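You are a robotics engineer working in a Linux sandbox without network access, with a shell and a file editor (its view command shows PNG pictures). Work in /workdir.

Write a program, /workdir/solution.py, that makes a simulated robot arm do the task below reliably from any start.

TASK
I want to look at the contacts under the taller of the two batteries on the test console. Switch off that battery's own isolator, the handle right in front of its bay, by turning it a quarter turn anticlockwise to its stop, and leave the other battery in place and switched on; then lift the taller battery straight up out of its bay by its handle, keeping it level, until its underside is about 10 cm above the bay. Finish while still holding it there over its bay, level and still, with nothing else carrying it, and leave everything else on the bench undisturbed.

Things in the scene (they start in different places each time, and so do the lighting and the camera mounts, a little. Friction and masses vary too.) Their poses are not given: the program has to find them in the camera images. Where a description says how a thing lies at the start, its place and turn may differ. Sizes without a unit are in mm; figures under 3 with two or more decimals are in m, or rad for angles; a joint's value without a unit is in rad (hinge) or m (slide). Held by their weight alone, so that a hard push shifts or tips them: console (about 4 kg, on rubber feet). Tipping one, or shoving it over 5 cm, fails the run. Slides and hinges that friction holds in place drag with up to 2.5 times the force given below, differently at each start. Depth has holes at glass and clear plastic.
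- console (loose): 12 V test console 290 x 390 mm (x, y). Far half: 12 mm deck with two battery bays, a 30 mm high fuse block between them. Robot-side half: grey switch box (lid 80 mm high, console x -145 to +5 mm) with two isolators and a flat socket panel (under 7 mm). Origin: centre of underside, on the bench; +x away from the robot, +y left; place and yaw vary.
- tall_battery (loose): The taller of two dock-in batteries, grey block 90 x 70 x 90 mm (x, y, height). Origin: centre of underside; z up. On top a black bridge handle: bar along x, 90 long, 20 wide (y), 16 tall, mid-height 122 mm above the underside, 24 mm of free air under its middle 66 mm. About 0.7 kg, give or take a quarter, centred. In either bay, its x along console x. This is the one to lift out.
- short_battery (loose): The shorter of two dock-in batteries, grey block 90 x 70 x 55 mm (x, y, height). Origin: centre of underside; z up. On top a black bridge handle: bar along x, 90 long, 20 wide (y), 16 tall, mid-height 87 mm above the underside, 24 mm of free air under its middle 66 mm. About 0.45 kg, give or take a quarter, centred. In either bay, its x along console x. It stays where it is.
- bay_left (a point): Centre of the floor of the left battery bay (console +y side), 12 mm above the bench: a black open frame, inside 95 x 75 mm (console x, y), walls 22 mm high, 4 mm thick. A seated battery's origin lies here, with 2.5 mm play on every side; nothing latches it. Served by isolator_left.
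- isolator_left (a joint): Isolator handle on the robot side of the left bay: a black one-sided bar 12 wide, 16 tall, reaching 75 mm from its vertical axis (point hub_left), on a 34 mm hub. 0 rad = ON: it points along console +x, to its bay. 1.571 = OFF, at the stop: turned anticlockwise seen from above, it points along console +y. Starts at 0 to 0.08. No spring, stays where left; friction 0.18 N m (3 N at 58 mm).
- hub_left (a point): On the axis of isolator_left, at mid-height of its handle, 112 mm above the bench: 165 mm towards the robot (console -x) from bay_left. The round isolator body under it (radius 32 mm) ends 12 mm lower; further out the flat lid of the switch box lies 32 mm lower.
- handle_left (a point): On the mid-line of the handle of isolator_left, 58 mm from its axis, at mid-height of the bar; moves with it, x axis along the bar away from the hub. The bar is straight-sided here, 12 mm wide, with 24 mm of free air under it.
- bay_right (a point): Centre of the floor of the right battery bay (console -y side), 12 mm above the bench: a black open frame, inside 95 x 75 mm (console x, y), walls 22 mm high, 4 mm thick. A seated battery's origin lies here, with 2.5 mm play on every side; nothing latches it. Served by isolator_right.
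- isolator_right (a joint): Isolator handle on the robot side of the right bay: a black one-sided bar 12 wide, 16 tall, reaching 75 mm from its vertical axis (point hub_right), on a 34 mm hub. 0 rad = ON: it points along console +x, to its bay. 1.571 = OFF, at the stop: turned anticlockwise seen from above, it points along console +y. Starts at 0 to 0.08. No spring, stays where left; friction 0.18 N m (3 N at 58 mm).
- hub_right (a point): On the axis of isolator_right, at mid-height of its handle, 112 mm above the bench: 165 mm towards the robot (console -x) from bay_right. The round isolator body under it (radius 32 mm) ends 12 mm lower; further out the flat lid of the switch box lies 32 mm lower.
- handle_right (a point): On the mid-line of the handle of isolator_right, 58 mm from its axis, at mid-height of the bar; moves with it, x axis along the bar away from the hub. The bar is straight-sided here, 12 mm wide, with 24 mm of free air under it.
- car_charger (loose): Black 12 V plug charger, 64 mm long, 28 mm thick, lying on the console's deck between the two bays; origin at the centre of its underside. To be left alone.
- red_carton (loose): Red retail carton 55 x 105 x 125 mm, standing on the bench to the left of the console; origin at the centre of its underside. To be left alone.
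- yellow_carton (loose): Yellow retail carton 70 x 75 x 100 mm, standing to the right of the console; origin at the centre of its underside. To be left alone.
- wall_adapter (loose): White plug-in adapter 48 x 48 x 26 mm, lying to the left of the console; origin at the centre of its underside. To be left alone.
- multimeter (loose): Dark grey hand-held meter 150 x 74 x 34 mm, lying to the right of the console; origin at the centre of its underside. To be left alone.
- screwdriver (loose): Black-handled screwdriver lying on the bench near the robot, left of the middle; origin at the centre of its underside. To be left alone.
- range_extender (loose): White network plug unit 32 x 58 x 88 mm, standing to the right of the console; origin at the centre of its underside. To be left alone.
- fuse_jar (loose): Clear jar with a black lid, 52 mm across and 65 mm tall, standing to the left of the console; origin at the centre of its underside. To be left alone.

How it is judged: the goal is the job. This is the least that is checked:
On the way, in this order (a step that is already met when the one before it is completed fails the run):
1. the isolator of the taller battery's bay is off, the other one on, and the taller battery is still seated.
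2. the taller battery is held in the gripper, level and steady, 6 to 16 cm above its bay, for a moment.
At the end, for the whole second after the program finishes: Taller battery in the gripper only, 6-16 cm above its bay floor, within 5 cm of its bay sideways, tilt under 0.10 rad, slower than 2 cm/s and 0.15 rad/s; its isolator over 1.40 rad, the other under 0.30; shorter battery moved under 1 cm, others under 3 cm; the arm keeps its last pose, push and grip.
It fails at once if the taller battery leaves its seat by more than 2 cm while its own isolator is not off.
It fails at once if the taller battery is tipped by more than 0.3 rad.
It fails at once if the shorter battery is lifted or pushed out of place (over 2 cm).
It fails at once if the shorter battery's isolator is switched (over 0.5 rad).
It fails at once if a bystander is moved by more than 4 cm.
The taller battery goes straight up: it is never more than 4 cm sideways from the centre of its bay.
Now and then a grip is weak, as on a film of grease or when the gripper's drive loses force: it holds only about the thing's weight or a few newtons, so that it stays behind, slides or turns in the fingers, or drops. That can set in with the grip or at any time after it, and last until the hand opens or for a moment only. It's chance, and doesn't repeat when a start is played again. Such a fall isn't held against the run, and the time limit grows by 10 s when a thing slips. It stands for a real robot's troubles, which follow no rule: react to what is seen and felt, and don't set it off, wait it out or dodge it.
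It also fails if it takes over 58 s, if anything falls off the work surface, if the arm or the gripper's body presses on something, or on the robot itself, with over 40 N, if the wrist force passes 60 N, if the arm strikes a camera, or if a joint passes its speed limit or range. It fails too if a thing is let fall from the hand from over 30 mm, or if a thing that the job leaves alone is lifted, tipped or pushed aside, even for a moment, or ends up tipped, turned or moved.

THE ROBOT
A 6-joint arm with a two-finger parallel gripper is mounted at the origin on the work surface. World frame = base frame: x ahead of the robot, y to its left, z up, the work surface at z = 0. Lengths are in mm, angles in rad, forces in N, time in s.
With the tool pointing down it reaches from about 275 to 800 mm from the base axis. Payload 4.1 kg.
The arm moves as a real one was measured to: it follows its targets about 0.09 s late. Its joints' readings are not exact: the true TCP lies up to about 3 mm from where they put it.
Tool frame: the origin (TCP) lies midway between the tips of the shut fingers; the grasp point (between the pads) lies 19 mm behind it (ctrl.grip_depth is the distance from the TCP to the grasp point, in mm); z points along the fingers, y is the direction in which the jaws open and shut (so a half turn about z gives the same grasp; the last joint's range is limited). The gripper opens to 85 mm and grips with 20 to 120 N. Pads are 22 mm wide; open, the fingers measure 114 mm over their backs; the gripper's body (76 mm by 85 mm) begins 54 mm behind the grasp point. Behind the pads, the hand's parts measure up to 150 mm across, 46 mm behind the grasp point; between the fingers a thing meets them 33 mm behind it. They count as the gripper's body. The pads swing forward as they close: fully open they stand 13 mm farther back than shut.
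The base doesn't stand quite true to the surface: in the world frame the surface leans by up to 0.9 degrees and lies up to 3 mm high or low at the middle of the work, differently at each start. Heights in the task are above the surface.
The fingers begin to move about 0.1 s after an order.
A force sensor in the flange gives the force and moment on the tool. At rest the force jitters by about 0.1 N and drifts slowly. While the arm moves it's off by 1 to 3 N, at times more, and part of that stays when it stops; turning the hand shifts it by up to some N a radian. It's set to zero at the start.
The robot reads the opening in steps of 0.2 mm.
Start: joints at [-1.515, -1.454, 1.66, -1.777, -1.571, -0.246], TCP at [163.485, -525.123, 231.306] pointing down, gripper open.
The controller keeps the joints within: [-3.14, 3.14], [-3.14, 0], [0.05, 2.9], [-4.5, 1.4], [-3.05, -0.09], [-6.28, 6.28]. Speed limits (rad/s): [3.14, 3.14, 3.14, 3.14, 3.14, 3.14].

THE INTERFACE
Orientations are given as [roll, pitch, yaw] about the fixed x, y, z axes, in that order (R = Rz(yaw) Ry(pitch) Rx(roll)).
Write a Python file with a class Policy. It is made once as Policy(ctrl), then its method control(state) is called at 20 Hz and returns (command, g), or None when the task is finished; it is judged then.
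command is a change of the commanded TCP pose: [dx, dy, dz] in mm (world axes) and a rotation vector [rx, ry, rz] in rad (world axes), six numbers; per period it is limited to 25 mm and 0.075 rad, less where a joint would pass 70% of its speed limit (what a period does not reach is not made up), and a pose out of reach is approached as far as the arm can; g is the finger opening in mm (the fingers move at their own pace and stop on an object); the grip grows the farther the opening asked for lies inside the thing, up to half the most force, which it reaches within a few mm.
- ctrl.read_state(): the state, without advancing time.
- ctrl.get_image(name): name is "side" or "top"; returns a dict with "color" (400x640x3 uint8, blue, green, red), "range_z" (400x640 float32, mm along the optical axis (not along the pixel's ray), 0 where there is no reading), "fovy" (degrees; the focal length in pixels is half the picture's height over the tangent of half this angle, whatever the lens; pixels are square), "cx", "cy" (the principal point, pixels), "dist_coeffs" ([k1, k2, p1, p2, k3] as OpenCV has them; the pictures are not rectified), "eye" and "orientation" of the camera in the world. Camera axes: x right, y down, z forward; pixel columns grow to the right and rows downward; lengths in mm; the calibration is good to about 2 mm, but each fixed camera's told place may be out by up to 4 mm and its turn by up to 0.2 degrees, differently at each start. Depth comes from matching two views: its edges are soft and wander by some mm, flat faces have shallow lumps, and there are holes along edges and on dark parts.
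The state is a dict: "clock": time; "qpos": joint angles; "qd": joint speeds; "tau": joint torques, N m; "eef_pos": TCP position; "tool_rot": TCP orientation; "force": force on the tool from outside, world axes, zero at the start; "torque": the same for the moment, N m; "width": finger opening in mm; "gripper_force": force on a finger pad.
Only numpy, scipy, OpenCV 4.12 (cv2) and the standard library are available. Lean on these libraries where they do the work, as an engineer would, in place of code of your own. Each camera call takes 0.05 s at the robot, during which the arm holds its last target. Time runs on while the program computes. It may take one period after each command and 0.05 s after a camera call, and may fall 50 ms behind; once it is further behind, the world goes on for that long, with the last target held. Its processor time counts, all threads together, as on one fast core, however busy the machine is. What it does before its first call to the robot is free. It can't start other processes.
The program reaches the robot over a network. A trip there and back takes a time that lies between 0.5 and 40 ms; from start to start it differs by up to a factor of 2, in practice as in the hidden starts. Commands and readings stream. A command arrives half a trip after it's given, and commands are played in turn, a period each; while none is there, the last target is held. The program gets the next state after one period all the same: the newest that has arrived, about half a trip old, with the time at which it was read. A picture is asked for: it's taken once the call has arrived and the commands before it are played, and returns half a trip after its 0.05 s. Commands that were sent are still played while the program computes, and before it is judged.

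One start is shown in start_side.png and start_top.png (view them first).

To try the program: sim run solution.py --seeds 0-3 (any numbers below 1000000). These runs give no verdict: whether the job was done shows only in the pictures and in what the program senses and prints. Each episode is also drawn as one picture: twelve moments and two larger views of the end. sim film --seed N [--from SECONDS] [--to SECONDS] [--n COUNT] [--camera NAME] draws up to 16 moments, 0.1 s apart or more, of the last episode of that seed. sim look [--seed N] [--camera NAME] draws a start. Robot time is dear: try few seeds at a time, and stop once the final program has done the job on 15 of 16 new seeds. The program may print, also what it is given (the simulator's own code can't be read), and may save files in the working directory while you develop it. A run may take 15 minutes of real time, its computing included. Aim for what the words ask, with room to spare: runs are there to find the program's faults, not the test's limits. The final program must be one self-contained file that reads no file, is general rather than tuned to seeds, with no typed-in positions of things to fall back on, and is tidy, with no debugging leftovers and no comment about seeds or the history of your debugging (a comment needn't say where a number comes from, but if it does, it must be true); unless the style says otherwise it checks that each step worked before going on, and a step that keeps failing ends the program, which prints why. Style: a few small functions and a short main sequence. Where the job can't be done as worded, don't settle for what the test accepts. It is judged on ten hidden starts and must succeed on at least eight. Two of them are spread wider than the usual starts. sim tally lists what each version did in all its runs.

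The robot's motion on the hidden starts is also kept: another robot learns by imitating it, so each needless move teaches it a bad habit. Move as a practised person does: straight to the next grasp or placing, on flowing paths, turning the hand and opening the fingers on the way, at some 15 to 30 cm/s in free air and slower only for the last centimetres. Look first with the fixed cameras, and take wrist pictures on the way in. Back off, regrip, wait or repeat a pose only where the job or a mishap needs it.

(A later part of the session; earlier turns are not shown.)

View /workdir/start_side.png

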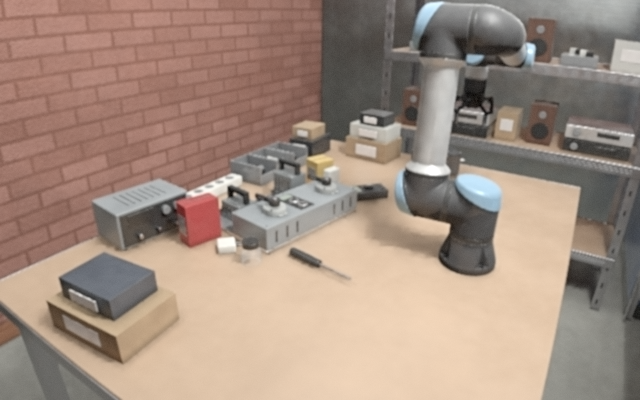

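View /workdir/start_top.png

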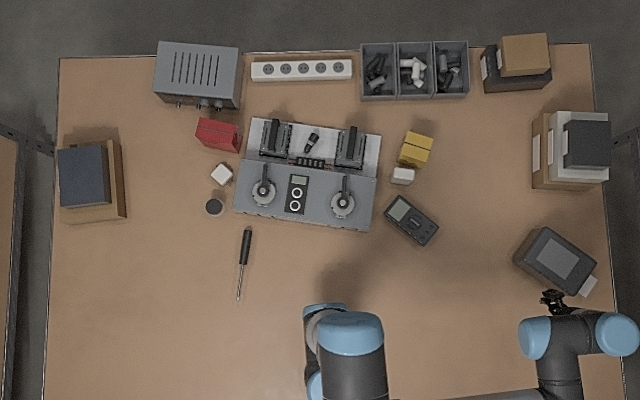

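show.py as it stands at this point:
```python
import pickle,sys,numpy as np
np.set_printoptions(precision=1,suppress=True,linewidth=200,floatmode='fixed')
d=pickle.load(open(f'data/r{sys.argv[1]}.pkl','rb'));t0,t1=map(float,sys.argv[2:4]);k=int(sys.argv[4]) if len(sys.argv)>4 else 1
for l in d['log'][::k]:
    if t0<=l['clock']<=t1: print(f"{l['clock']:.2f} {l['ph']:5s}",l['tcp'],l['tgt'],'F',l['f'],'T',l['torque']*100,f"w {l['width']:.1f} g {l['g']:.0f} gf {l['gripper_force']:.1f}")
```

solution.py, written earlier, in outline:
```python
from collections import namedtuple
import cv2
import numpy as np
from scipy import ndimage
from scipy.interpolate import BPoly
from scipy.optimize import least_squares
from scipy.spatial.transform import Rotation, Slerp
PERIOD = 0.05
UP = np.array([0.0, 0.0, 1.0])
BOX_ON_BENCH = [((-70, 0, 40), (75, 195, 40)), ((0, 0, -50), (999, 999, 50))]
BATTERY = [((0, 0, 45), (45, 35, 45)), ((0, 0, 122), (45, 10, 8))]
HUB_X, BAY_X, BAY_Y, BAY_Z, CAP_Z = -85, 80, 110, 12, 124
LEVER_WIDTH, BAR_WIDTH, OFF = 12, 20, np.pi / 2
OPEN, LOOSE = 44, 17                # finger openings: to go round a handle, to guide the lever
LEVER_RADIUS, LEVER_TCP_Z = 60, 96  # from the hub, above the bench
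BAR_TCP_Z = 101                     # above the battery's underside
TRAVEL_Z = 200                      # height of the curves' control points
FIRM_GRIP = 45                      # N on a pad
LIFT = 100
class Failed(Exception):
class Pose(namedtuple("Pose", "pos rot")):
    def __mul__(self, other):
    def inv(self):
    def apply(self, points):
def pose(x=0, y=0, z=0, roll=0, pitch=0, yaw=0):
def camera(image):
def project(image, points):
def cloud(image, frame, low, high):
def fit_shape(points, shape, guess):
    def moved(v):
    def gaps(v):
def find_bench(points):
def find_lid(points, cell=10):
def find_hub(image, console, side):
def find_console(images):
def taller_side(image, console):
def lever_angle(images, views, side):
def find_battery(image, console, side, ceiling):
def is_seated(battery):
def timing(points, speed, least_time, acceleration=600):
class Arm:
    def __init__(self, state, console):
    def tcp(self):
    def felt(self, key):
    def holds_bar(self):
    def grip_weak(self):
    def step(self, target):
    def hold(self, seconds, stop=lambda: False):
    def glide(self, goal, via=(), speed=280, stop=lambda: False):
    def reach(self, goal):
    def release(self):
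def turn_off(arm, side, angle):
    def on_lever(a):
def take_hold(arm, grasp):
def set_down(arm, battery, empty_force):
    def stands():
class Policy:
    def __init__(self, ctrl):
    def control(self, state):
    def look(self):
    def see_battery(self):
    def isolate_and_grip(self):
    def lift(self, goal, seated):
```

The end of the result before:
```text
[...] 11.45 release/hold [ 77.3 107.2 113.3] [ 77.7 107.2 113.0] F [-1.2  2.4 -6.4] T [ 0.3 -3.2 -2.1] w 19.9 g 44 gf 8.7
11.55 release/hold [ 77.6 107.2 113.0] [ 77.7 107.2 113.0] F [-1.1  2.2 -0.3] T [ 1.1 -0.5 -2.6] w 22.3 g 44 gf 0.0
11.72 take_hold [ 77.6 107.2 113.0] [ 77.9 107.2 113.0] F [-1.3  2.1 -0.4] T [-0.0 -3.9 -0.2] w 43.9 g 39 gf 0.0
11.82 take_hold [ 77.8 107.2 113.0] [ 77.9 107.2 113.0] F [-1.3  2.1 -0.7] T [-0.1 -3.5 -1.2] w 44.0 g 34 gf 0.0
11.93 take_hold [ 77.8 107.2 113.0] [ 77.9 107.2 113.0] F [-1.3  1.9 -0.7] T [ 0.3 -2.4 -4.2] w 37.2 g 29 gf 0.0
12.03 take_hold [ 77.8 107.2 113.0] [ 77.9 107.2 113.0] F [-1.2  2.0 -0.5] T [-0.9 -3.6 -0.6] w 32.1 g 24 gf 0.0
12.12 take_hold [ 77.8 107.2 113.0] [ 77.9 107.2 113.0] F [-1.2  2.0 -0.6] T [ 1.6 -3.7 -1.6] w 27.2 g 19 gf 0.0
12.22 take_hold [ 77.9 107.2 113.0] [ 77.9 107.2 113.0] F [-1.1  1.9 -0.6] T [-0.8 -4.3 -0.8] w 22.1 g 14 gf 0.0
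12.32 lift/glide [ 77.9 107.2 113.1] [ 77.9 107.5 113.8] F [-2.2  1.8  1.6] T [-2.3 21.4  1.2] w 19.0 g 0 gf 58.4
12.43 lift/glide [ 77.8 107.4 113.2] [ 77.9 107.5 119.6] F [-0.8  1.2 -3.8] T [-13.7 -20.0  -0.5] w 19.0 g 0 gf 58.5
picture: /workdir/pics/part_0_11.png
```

```bash
cd /workdir; sed -i 's/s.on>3/s.on>5/' inj.py; mk(){ (cat solution.py logtail.py; echo "Z,N,G,DX=$2"; cat inj.py) > dev$1.py; }
mk D 140,999,23,9;  mk E 140,999,23,-9; sim run devD.py --seeds 12; sim run devE.py --seeds 13
```

```text
seed 12: ran (17.73 s, 0.17 s of it while the program computed)
  peaks (forces smoothed over 0.04 s; joint_speed as a share of its limit): {'wrist_N': 26.33, 'joint_speed': 0.39}
  printed:
    find_console [536.08 138.24   1.3 ] [-0.   -0.01 -0.13] [ 4.35 -3.59  1.41]
    taller_side -1
    lever_angle 1.553
    lever_angle 0.096
    inject 8.9333
    find_battery [  86.95 -112.46   54.59] [ 0.    0.01 -0.02]
    The grip gave way; taking hold again.
    find_battery [  81.63 -113.16   20.82] [-0.02 -0.22  0.  ]
    find_battery [  83.59 -112.    114.07] [ 0.01 -0.04  0.01]
    find_battery [  81.15 -112.2   114.15] [ 0.01 -0.02  0.02]
    Done: the isolator is off and the taller battery is held over its bay.
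    /workdir/data/r12916.pkl end [  78.91 -111.45  212.23] w 18.87 gf 58.5 Fz -7.2
seed 12 drawn, picture: /workdir/pics/film_21_12.png
1 run
seed 13: ran (20.13 s, 0.06 s of it while the program computed)
  peaks (forces smoothed over 0.04 s; joint_speed as a share of its limit): {'wrist_N': 20.31, 'joint_speed': 0.45}
  printed:
    find_console [526.79 -35.39   7.52] [ 0.   0.  -0.1] [-2.51 -8.06 -9.12]
    taller_side -1
    lever_angle 1.553
    lever_angle 0.047
    inject 8.275
    find_battery [  67.56 -109.79   60.02] [0.   0.09 0.02]
    The grip gave way; taking hold again.
    find_battery [ 124.32 -114.86   27.48] [-0.1  -0.4   0.05]
    The grip gave way; taking hold again.
    find_battery [ 129.89 -109.37   32.07] [-0.01 -0.52  0.03]
    The grip gave way; taking hold again.
    find_battery [ 128.31 -114.32   34.54] [-0.08 -0.49  0.02]
    The grip gave way; taking hold again.
    find_battery [ 131.03 -109.75   34.03] [-0.02 -0.56  0.08]
    Stopped: the battery keeps slipping
    /workdir/data/r13873.pkl end [  77.38 -109.65  119.59] w 0.0 gf 0.0 Fz -0.3
seed 13 drawn, picture: /workdir/pics/film_22_13.png
1 run
```

```bash
cd /workdir; cat > crop.py <<'E'
import pickle,sys,cv2,numpy as np
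from solution import *
rows=[]
for a in sys.argv[1:]:
    p=pickle.load(open(f'data/r{a}.pkl','rb'))['pics']
    v=find_console(dict(top=p[0][2],side=p[1][2]));sd=taller_side(p[0][2],v['top'])
    S=[x for x in p if x[0]=='side'][1:][:5];r=[];r2=[]
    for n,t,im in S:
        u,w=project(im,v['side'].apply(np.array([[80,sd*110,130.]])))[0].astype(int)
        c=cv2.resize(im['color'][w-45:w+45,u-40:u+40],None,fx=4,fy=4,interpolation=cv2.INTER_CUBIC);cv2.putText(c,'%.1f'%t,(5,20),0,.6,(0,255,255),2);r.append(c)
        P=cloud(im,v['side']*pose(80,sd*110),(-80,-55,0),(80,55,260));c=np.zeros((360,320,3),np.uint8)
        for x,y,z in P: cv2.circle(c,(int(160-x*1.4),int(360-z*1.4)),1,(int(128+y*2),200,int(128-y*2)),-1)
        r2.append(c)
    for q in (r,r2):
        q+= [np.zeros_like(q[0])]*(5-len(q)); rows.append(np.hstack(q))
cv2.imwrite('pics/c.png',np.vstack(rows))
E
python3 crop.py 12916 13873; python3 show.py 12916 9.2 15 2;  python3 show.py 13873 8.3 13 2
```

View /workdir/pics/c.png

```text
9.23 lift/glide [  87.8 -110.3  181.9] [  79.2 -111.5  199.1] F [ 0.3 -1.5 -7.5] T [ 6.8 -0.3 -3.9] w 18.9 g 0 gf 58.8
9.33 lift/glide [  88.0 -110.3  193.7] [  88.0 -110.3  193.7] F [-0.3 -1.3  0.5] T [ 5.8  5.2 -1.8] w 22.1 g 0 gf 0.0
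9.51 lift/set_down/glide [  95.9 -109.3  194.8] [  88.0 -110.3  193.1] F [ 0.8 -1.2 -0.7] T [ 7.3 -9.4 -2.3] w 23.0 g 0 gf 0.0
9.61 lift/set_down/glide [  96.8 -109.2  193.3] [  88.0 -110.3  187.9] F [ 0.4 -0.5  1.0] T [ 6.5  0.4 -0.4] w 23.0 g 0 gf 0.0
9.71 lift/set_down/glide [  97.0 -109.2  190.4] [  88.0 -110.3  181.7] F [-0.1 -0.7  0.8] T [ 5.8 -2.4 -0.3] w 23.0 g 0 gf 0.0
9.81 lift/set_down/glide [  96.9 -109.2  184.4] [  88.0 -110.3  179.1] F [ 0.3 -0.2 -0.1] T [ 5.9  0.5 -1.6] w 23.0 g 0 gf 0.0
9.91 lift/set_down/glide [  96.8 -109.2  180.0] [  88.0 -110.3  177.2] F [ 0.3 -1.2 -0.3] T [ 9.3  2.1 -3.6] w 23.0 g 0 gf 0.0
10.01 lift/set_down/glide [  96.9 -109.2  178.1] [  88.0 -110.3  174.7] F [-0.1 -0.1  0.6] T [ 3.1 -0.9  1.4] w 23.0 g 0 gf 0.0
10.11 lift/set_down/glide [  96.9 -109.2  175.7] [  88.0 -110.3  172.2] F [-0.2 -0.6 -0.2] T [ 3.3  2.5 -1.8] w 23.0 g 0 gf 0.0
10.21 lift/set_down/glide [  96.9 -109.2  173.3] [  88.0 -110.3  169.7] F [ 0.5 -0.4  0.1] T [ 2.7  2.9 -2.1] w 23.0 g 0 gf 0.0
10.31 lift/set_down/glide [  96.9 -109.2  170.8] [  88.0 -110.3  167.2] F [ 0.9 -0.4 -0.1] T [ 2.9  5.5 -3.9] w 23.0 g 0 gf 0.0
10.41 lift/set_down/glide [  96.9 -109.2  168.3] [  88.0 -110.3  164.7] F [ 0.2 -0.5  0.6] T [ 6.6  1.2 -0.6] w 23.0 g 0 gf 0.0
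10.51 lift/set_down/glide [  96.9 -109.2  165.8] [  88.0 -110.3  162.3] F [-0.2 -0.9  0.3] T [ 7.3  2.2 -2.4] w 23.0 g 0 gf 0.0
10.61 lift/set_down/glide [  96.9 -109.2  163.3] [  88.0 -110.3  159.8] F [-0.2 -0.5  0.4] T [ 4.4  1.7 -0.7] w 23.0 g 0 gf 0.0
10.71 lift/set_down/glide [  96.9 -109.2  160.8] [  88.0 -110.3  157.3] F [-0.4 -1.1  1.0] T [ 7.4  0.1 -0.2] w 23.0 g 0 gf 0.0
10.81 lift/set_down/glide [  96.9 -109.2  158.3] [  88.0 -110.3  154.8] F [ 0.1 -1.1  0.9] T [ 7.7 -0.7 -2.4] w 23.0 g 0 gf 0.0
10.91 lift/set_down/glide [  96.9 -109.2  155.8] [  88.0 -110.3  152.3] F [-0.4 -1.5  0.3] T [ 9.9 -1.8  1.0] w 23.0 g 0 gf 0.0
11.01 lift/set_down/glide [  96.9 -109.2  153.3] [  88.0 -110.3  149.8] F [-0.1 -1.1  0.4] T [ 8.1 -2.6  0.1] w 23.0 g 0 gf 0.0
11.11 lift/set_down/glide [  96.9 -109.2  150.9] [  88.0 -110.3  147.3] F [ 0.2 -0.5  0.0] T [ 4.2  1.4 -1.4] w 23.0 g 0 gf 0.0
11.21 lift/set_down/glide [  96.9 -109.2  148.4] [  88.0 -110.3  144.8] F [ 0.4 -1.6 -0.4] T [ 6.8  1.7 -2.9] w 23.0 g 0 gf 0.0
11.31 lift/set_down/glide [  96.9 -109.2  145.9] [  88.0 -110.3  142.3] F [-0.5 -1.0  0.4] T [ 8.6 -0.1 -1.0] w 23.0 g 0 gf 0.0
11.41 lift/set_down/glide [  96.9 -109.2  143.4] [  88.0 -110.3  139.9] F [-0.1 -1.0  0.7] T [ 9.4  1.2 -2.0] w 23.0 g 0 gf 0.0
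11.51 lift/set_down/glide [  96.9 -109.2  140.9] [  88.0 -110.3  137.4] F [ 0.2 -1.1  1.0] T [10.4 -0.3 -2.1] w 23.0 g 0 gf 0.0
11.61 lift/set_down/glide [  96.9 -109.2  138.4] [  88.0 -110.3  134.9] F [-0.0 -0.0  0.9] T [4.5 1.5 0.1] w 23.0 g 0 gf 0.0
11.71 lift/set_down/glide [  96.9 -109.2  135.9] [  88.0 -110.3  132.4] F [ 0.1 -0.0  0.6] T [ 4.9 -0.7 -0.8] w 23.0 g 0 gf 0.0
11.81 lift/set_down/glide [  96.9 -109.2  133.4] [  88.0 -110.3  129.9] F [ 0.3 -0.1  1.0] T [ 6.3  0.0 -1.1] w 23.0 g 0 gf 0.0
11.91 lift/set_down/glide [  96.9 -109.2  131.0] [  88.0 -110.3  127.4] F [-0.0  0.2  0.5] T [ 3.8  0.4 -0.2] w 23.0 g 0 gf 0.0
12.01 lift/set_down/glide [  96.9 -109.2  128.5] [  88.0 -110.3  124.9] F [ 0.7 -0.7  0.4] T [ 5.4  1.7 -3.5] w 23.0 g 0 gf 0.0
12.11 lift/set_down/glide [  96.9 -109.2  126.0] [  88.0 -110.3  122.4] F [-0.0 -0.7  0.0] T [ 3.7  1.6 -0.9] w 23.0 g 0 gf 0.0
12.21 lift/set_down/glide [  96.9 -109.2  123.5] [  88.0 -110.3  119.9] F [-0.0 -1.3 -0.0] T [ 7.6  0.6 -2.8] w 23.0 g 0 gf 0.0
12.31 lift/set_down/glide [  97.2 -109.1  121.4] [  97.2 -109.1  121.4] F [-2.6  0.6 14.4] T [53.5 69.7 -2.5] w 23.0 g 0 gf 7.4
12.41 release/hold [ 100.4 -108.6  121.5] [  97.2 -109.1  121.4] F [-9.4 -0.6 24.4] T [ 17.1 227.3  -0.5] w 23.0 g 44 gf 13.2
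12.51 take_hold/reach/glide [  97.5 -109.1  121.7] [  97.2 -109.1  122.6] F [-0.6 -0.2  0.1] T [ 20.7 115.9  -4.1] w 26.5 g 44 gf 1.8
12.68 take_hold/reach/glide [  97.2 -109.1  121.9] [  97.2 -109.1  127.7] F [-0.2  0.1 -0.6] T [ 1.0 -2.0  0.0] w 44.0 g 44 gf 0.0
12.78 take_hold/reach/glide [  97.1 -109.1  125.0] [  97.1 -109.1  138.7] F [ 0.1 -0.3 -0.6] T [ 2.5 -0.7 -0.9] w 44.0 g 44 gf 0.0
12.88 take_hold/reach/glide [  97.1 -109.1  133.4] [  96.6 -109.1  155.3] F [0.2 0.0 0.0] T [3.5 1.6 0.0] w 44.0 g 44 gf 0.0
12.97 take_hold/reach/glide [  96.8 -109.1  147.5] [  93.1 -109.1  177.1] F [ 0.7 -0.2 -0.9] T [ 5.4  5.7 -1.6] w 44.0 g 44 gf 0.0
13.07 take_hold/reach/glide [  94.9 -109.2  166.9] [  74.4 -109.0  193.9] F [ 1.5 -0.5 -0.3] T [ 5.1 -8.3  0.4] w 44.0 g 44 gf 0.0
13.18 take_hold/reach/glide [  83.9 -109.2  187.4] [  53.1 -109.1  183.3] F [ 2.4 -0.7  2.1] T [ 4.3 -5.0 -1.9] w 44.0 g 44 gf 0.0
13.28 take_hold/reach/glide [  62.7 -109.1  189.6] [  51.2 -109.6  163.2] F [-1.7 -0.7  2.3] T [ 8.2 48.8 -2.5] w 44.0 g 44 gf 0.0
13.38 take_hold/reach/glide [  52.5 -109.3  172.5] [  53.4 -109.9  148.0] F [-1.1 -0.7 -0.1] T [15.0 47.2 -2.8] w 44.0 g 44 gf 0.0
13.47 take_hold/reach/glide [  52.5 -109.7  154.9] [  55.7 -110.2  136.8] F [-0.6 -1.3 -0.4] T [15.0 33.8  0.1] w 44.0 g 44 gf 0.0
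13.57 take_hold/reach/glide [  54.6 -110.1  141.7] [  57.5 -110.4  128.3] F [ 0.8 -1.2 -0.1] T [17.5 37.4 -2.1] w 44.0 g 44 gf 0.0
13.68 take_hold/reach/glide [  56.6 -110.3  131.9] [  58.9 -110.6  122.1] F [-0.6 -1.1 -0.4] T [14.8 37.2  0.7] w 44.0 g 44 gf 0.0
13.78 take_hold/reach/glide [  58.2 -110.5  124.8] [  59.5 -110.7  119.3] F [ 0.1 -0.4 -0.2] T [11.5 35.8  1.1] w 44.0 g 44 gf 0.0
13.88 take_hold [  59.2 -110.6  120.5] [  59.5 -110.7  119.3] F [ 0.4 -0.4  0.6] T [13.7 34.5 -0.5] w 44.0 g 36 gf 0.0
13.97 take_hold [  59.5 -110.7  119.3] [  59.5 -110.7  119.3] F [ 0.5 -0.6  0.7] T [16.1 37.1 -2.0] w 40.5 g 32 gf 0.0
14.07 take_hold [  59.5 -110.7  119.3] [  59.5 -110.7  119.3] F [ 0.4 -0.6  1.1] T [15.1 35.5  0.3] w 34.3 g 26 gf 0.0
14.18 take_hold [  59.5 -110.7  119.3] [  59.5 -110.7  119.3] F [ 0.0 -0.9  1.0] T [16.6 35.5 -1.2] w 29.4 g 22 gf 0.0
14.28 take_hold [  59.5 -110.7  119.4] [  59.5 -110.7  119.3] F [ 0.3 -0.7  1.1] T [15.6 37.3 -1.5] w 24.3 g 16 gf 0.0
14.38 take_hold/glide [  59.6 -110.7  119.4] [  59.5 -110.3  119.3] F [-1.9  0.0  3.8] T [46.4 64.7  5.1] w 19.7 g 0 gf 22.9
14.47 lift/glide [  59.6 -110.5  119.5] [  59.6 -110.3  122.1] F [-1.9 -1.1  3.9] T [20.7 72.5 -3.1] w 18.9 g 0 gf 58.1
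14.57 lift/glide [  59.1 -110.3  120.2] [  59.8 -110.3  130.4] F [ 0.1 -0.4 -8.1] T [26.1 79.4 -0.3] w 18.9 g 0 gf 58.5
14.68 lift/glide [  58.8 -110.3  125.3] [  60.8 -110.4  142.6] F [-0.1 -0.0 -9.3] T [21.5 86.0 -1.4] w 18.9 g 0 gf 58.5
14.78 lift/glide [  59.6 -110.3  136.0] [  62.4 -110.5  155.0] F [-0.5 -0.8 -8.2] T [21.0 79.2 -0.8] w 18.9 g 0 gf 58.5
14.88 lift/glide [  61.2 -110.4  148.5] [  64.7 -110.6  167.3] F [-0.9 -0.6 -7.7] T [17.0 62.2 -0.1] w 18.9 g 0 gf 58.5
14.97 lift/glide [  63.3 -110.5  160.9] [  67.6 -110.8  179.4] F [-0.1 -1.3 -8.4] T [14.4 49.3 -2.6] w 18.9 g 0 gf 58.5
8.32 lift/glide [  78.5 -109.6  150.0] [  79.0 -109.7  169.5] F [ 4.5 -0.9 -7.7] T [ -1.5 -40.7   4.2] w 18.7 g 0 gf 58.7
8.43 lift/glide [  71.5 -110.2  162.7] [  79.0 -109.7  182.3] F [-1.0 -1.3 -8.0] T [ 3.8 84.4  5.7] w 18.7 g 0 gf 58.7
8.53 lift/glide [  69.8 -110.4  175.7] [  79.0 -109.7  194.3] F [ 1.6 -2.1 -7.5] T [-0.9  1.8  6.6] w 18.7 g 0 gf 58.7
8.62 lift/glide [  69.7 -110.5  188.2] [  79.0 -109.7  203.3] F [ 2.0 -2.2 -7.2] T [-1.0 -1.5  7.2] w 18.7 g 0 gf 58.8
8.72 lift/hold [  65.7 -111.2  198.0] [  69.8 -110.5  193.8] F [ 0.8 -1.6  0.9] T [  0.7 -25.7   6.2] w 23.0 g 0 gf 0.0
8.89 lift/set_down/glide [  61.1 -111.3  194.1] [  69.8 -110.5  191.0] F [ 0.5 -1.7  0.2] T [-1.8  5.1  3.2] w 23.0 g 0 gf 0.0
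8.99 lift/set_down/glide [  61.0 -111.4  192.6] [  69.8 -110.5  183.3] F [ 1.6 -1.9  0.9] T [-0.7  1.0  4.3] w 23.0 g 0 gf 0.0
9.09 lift/set_down/glide [  61.0 -111.4  186.9] [  69.8 -110.5  176.7] F [ 1.4 -1.5  0.5] T [-0.3 -0.7  3.8] w 23.0 g 0 gf 0.0
9.19 lift/set_down/glide [  60.9 -111.4  179.6] [  69.8 -110.5  173.8] F [ 1.2 -1.4 -0.4] T [-0.5 -0.4  4.9] w 23.0 g 0 gf 0.0
9.29 lift/set_down/glide [  60.8 -111.4  174.8] [  69.8 -110.5  171.9] F [ 1.7 -2.1 -0.2] T [-0.6 -1.2  5.4] w 23.0 g 0 gf 0.0
9.39 lift/set_down/glide [  60.9 -111.4  172.8] [  69.8 -110.5  169.4] F [ 1.5 -2.1 -0.1] T [-1.2 -2.0  6.4] w 23.0 g 0 gf 0.0
9.49 lift/set_down/glide [  60.9 -111.4  170.5] [  69.8 -110.5  166.9] F [ 1.5 -1.6  0.3] T [0.3 0.3 4.4] w 23.0 g 0 gf 0.0
9.59 lift/set_down/glide [  60.9 -111.4  168.0] [  69.8 -110.5  164.5] F [ 1.8 -1.6  0.4] T [-1.5 -0.1  4.6] w 23.0 g 0 gf 0.0
9.69 lift/set_down/glide [  60.9 -111.4  165.5] [  69.8 -110.5  162.0] F [ 2.2 -2.1  1.2] T [-1.1  1.5  6.4] w 23.0 g 0 gf 0.0
9.79 lift/set_down/glide [  60.9 -111.4  163.0] [  69.8 -110.5  159.5] F [ 2.1 -1.7  1.2] T [-0.6  2.3  7.1] w 23.0 g 0 gf 0.0
9.89 lift/set_down/glide [  60.9 -111.4  160.6] [  69.8 -110.5  157.0] F [ 2.4 -1.5  1.1] T [-0.1  0.5  4.5] w 23.0 g 0 gf 0.0
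9.99 lift/set_down/glide [  60.9 -111.4  158.1] [  69.8 -110.5  154.5] F [ 1.7 -1.8  0.8] T [-0.7  1.3  7.2] w 23.0 g 0 gf 0.0
10.09 lift/set_down/glide [  60.9 -111.4  155.6] [  69.8 -110.5  152.1] F [ 1.9 -1.5  0.3] T [-1.8  0.2  3.2] w 23.0 g 0 gf 0.0
10.19 lift/set_down/glide [  60.9 -111.4  153.1] [  69.8 -110.5  149.6] F [ 1.6 -1.4  0.3] T [ 0.5 -1.0  4.4] w 23.0 g 0 gf 0.0
10.29 lift/set_down/glide [  60.9 -111.4  150.7] [  69.8 -110.5  147.1] F [ 1.7 -1.2  0.6] T [-1.2  1.7  4.3] w 23.0 g 0 gf 0.0
10.39 lift/set_down/glide [  60.9 -111.4  148.2] [  69.8 -110.5  144.6] F [ 1.7 -1.8  0.9] T [0.7 0.7 4.9] w 23.0 g 0 gf 0.0
10.49 lift/set_down/glide [  60.9 -111.4  145.7] [  69.8 -110.5  142.2] F [ 1.9 -2.1  0.8] T [-0.4  0.3  7.4] w 23.0 g 0 gf 0.0
10.59 lift/set_down/glide [  60.9 -111.4  143.3] [  69.8 -110.5  139.7] F [ 2.2 -2.4  0.9] T [-1.5  1.0  6.9] w 23.0 g 0 gf 0.0
10.69 lift/set_down/glide [  60.9 -111.4  140.8] [  69.8 -110.5  137.2] F [ 2.3 -1.9  0.6] T [ 0.4 -0.4  5.9] w 23.0 g 0 gf 0.0
10.79 lift/set_down/glide [  60.9 -111.4  138.3] [  69.8 -110.5  134.7] F [ 2.1 -1.7 -0.4] T [ 1.3 -1.9  6.1] w 23.0 g 0 gf 0.0
10.89 lift/set_down/glide [  60.9 -111.4  135.8] [  69.8 -110.5  132.3] F [ 2.1 -1.4  0.2] T [-0.0  0.7  4.0] w 23.0 g 0 gf 0.0
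10.99 lift/set_down/glide [  60.9 -111.4  133.3] [  69.8 -110.5  129.8] F [ 2.0 -1.5  0.6] T [-1.4  0.9  2.7] w 23.0 g 0 gf 0.0
11.09 lift/set_down/glide [  60.9 -111.4  130.9] [  69.8 -110.5  127.3] F [ 1.6 -1.2  0.4] T [-1.1 -0.7  4.1] w 23.0 g 0 gf 0.0
11.19 lift/set_down/glide [  60.9 -111.4  128.4] [  69.8 -110.5  124.8] F [ 1.8 -1.7  0.3] T [-1.3  0.9  4.9] w 23.0 g 0 gf 0.0
11.29 lift/set_down/glide [  60.9 -111.4  125.9] [  69.8 -110.5  122.4] F [ 1.9 -0.8  0.4] T [-1.5 -0.7  3.0] w 23.0 g 0 gf 0.0
11.39 lift/set_down/glide [  60.9 -111.4  123.5] [  69.8 -110.5  119.9] F [ 2.1 -1.5  0.1] T [ 0.5 -0.8  3.7] w 23.0 g 0 gf 0.0
11.49 lift/set_down/glide [  60.9 -111.4  121.0] [  69.8 -110.5  117.4] F [ 1.2 -1.6  0.5] T [-0.4  1.0  4.6] w 23.0 g 0 gf 0.0
11.59 lift/set_down/glide [  60.9 -111.4  118.5] [  69.8 -110.5  114.9] F [ 1.5 -1.7  0.1] T [ 1.0 -0.9  5.5] w 23.0 g 0 gf 0.0
11.69 lift/set_down/glide [  60.9 -111.4  116.0] [  69.8 -110.5  113.0] F [ 1.6 -2.2  0.4] T [-0.8  1.8  6.7] w 23.0 g 0 gf 0.0
11.79 release/hold [  60.9 -111.3  113.7] [  69.8 -110.5  113.0] F [-0.1 -2.4  0.2] T [-0.4 26.4  6.6] w 23.0 g 44 gf 0.0
11.89 take_hold/reach/glide [  69.5 -110.6  113.0] [  69.8 -110.5  114.3] F [ 2.2 -1.9  0.0] T [ -0.3 -18.3   4.6] w 26.5 g 44 gf 0.0
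12.06 take_hold/reach/glide [  69.8 -110.5  113.4] [  69.8 -110.5  119.8] F [ 2.4 -2.0 -0.7] T [-1.7 -4.5  5.2] w 44.0 g 44 gf 0.0
12.16 take_hold/reach/glide [  69.8 -110.6  116.8] [  69.8 -110.5  131.8] F [ 1.9 -1.7 -0.5] T [-2.7 -3.2  5.2] w 44.0 g 44 gf 0.0
12.26 take_hold/reach/glide [  69.8 -110.5  125.9] [  69.7 -110.4  149.7] F [ 1.6 -1.4 -1.2] T [2.6 1.2 0.3] w 44.0 g 44 gf 0.0
12.36 take_hold/reach/glide [  69.7 -110.5  141.2] [  68.7 -109.8  173.7] F [ 1.9 -1.1 -0.7] T [ 5.1 11.4  3.7] w 44.0 g 44 gf 0.0
12.46 take_hold/reach/glide [  69.2 -110.1  162.5] [  60.6 -103.1  186.2] F [ 1.6 -1.3 -0.6] T [ 2.5 16.0  2.7] w 44.0 g 44 gf 0.0
12.56 take_hold/reach/glide [  65.5 -107.1  183.7] [  66.0 -102.8  164.5] F [ 0.7 -1.6  4.6] T [ 3.1 31.1  3.2] w 44.0 g 44 gf 0.0
12.66 take_hold/reach/glide [  64.7 -103.2  174.2] [  72.2 -103.9  148.9] F [ 0.0 -1.3  1.6] T [17.9 51.8  6.2] w 44.0 g 44 gf 0.0
12.76 take_hold/reach/glide [  69.6 -103.4  155.9] [  77.0 -104.9  137.4] F [ 0.3 -0.7 -0.5] T [15.7 54.0  3.7] w 44.0 g 44 gf 0.0
12.86 take_hold/reach/glide [  74.8 -104.4  142.3] [  80.6 -105.6  128.9] F [ 1.5 -1.2  0.6] T [17.2 61.7  4.0] w 44.0 g 44 gf 0.0
12.96 take_hold/reach/glide [  78.8 -105.2  132.4] [  83.3 -106.2  122.7] F [ 0.6 -0.3  0.3] T [19.5 66.0  3.7] w 44.0 g 44 gf 0.0
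```

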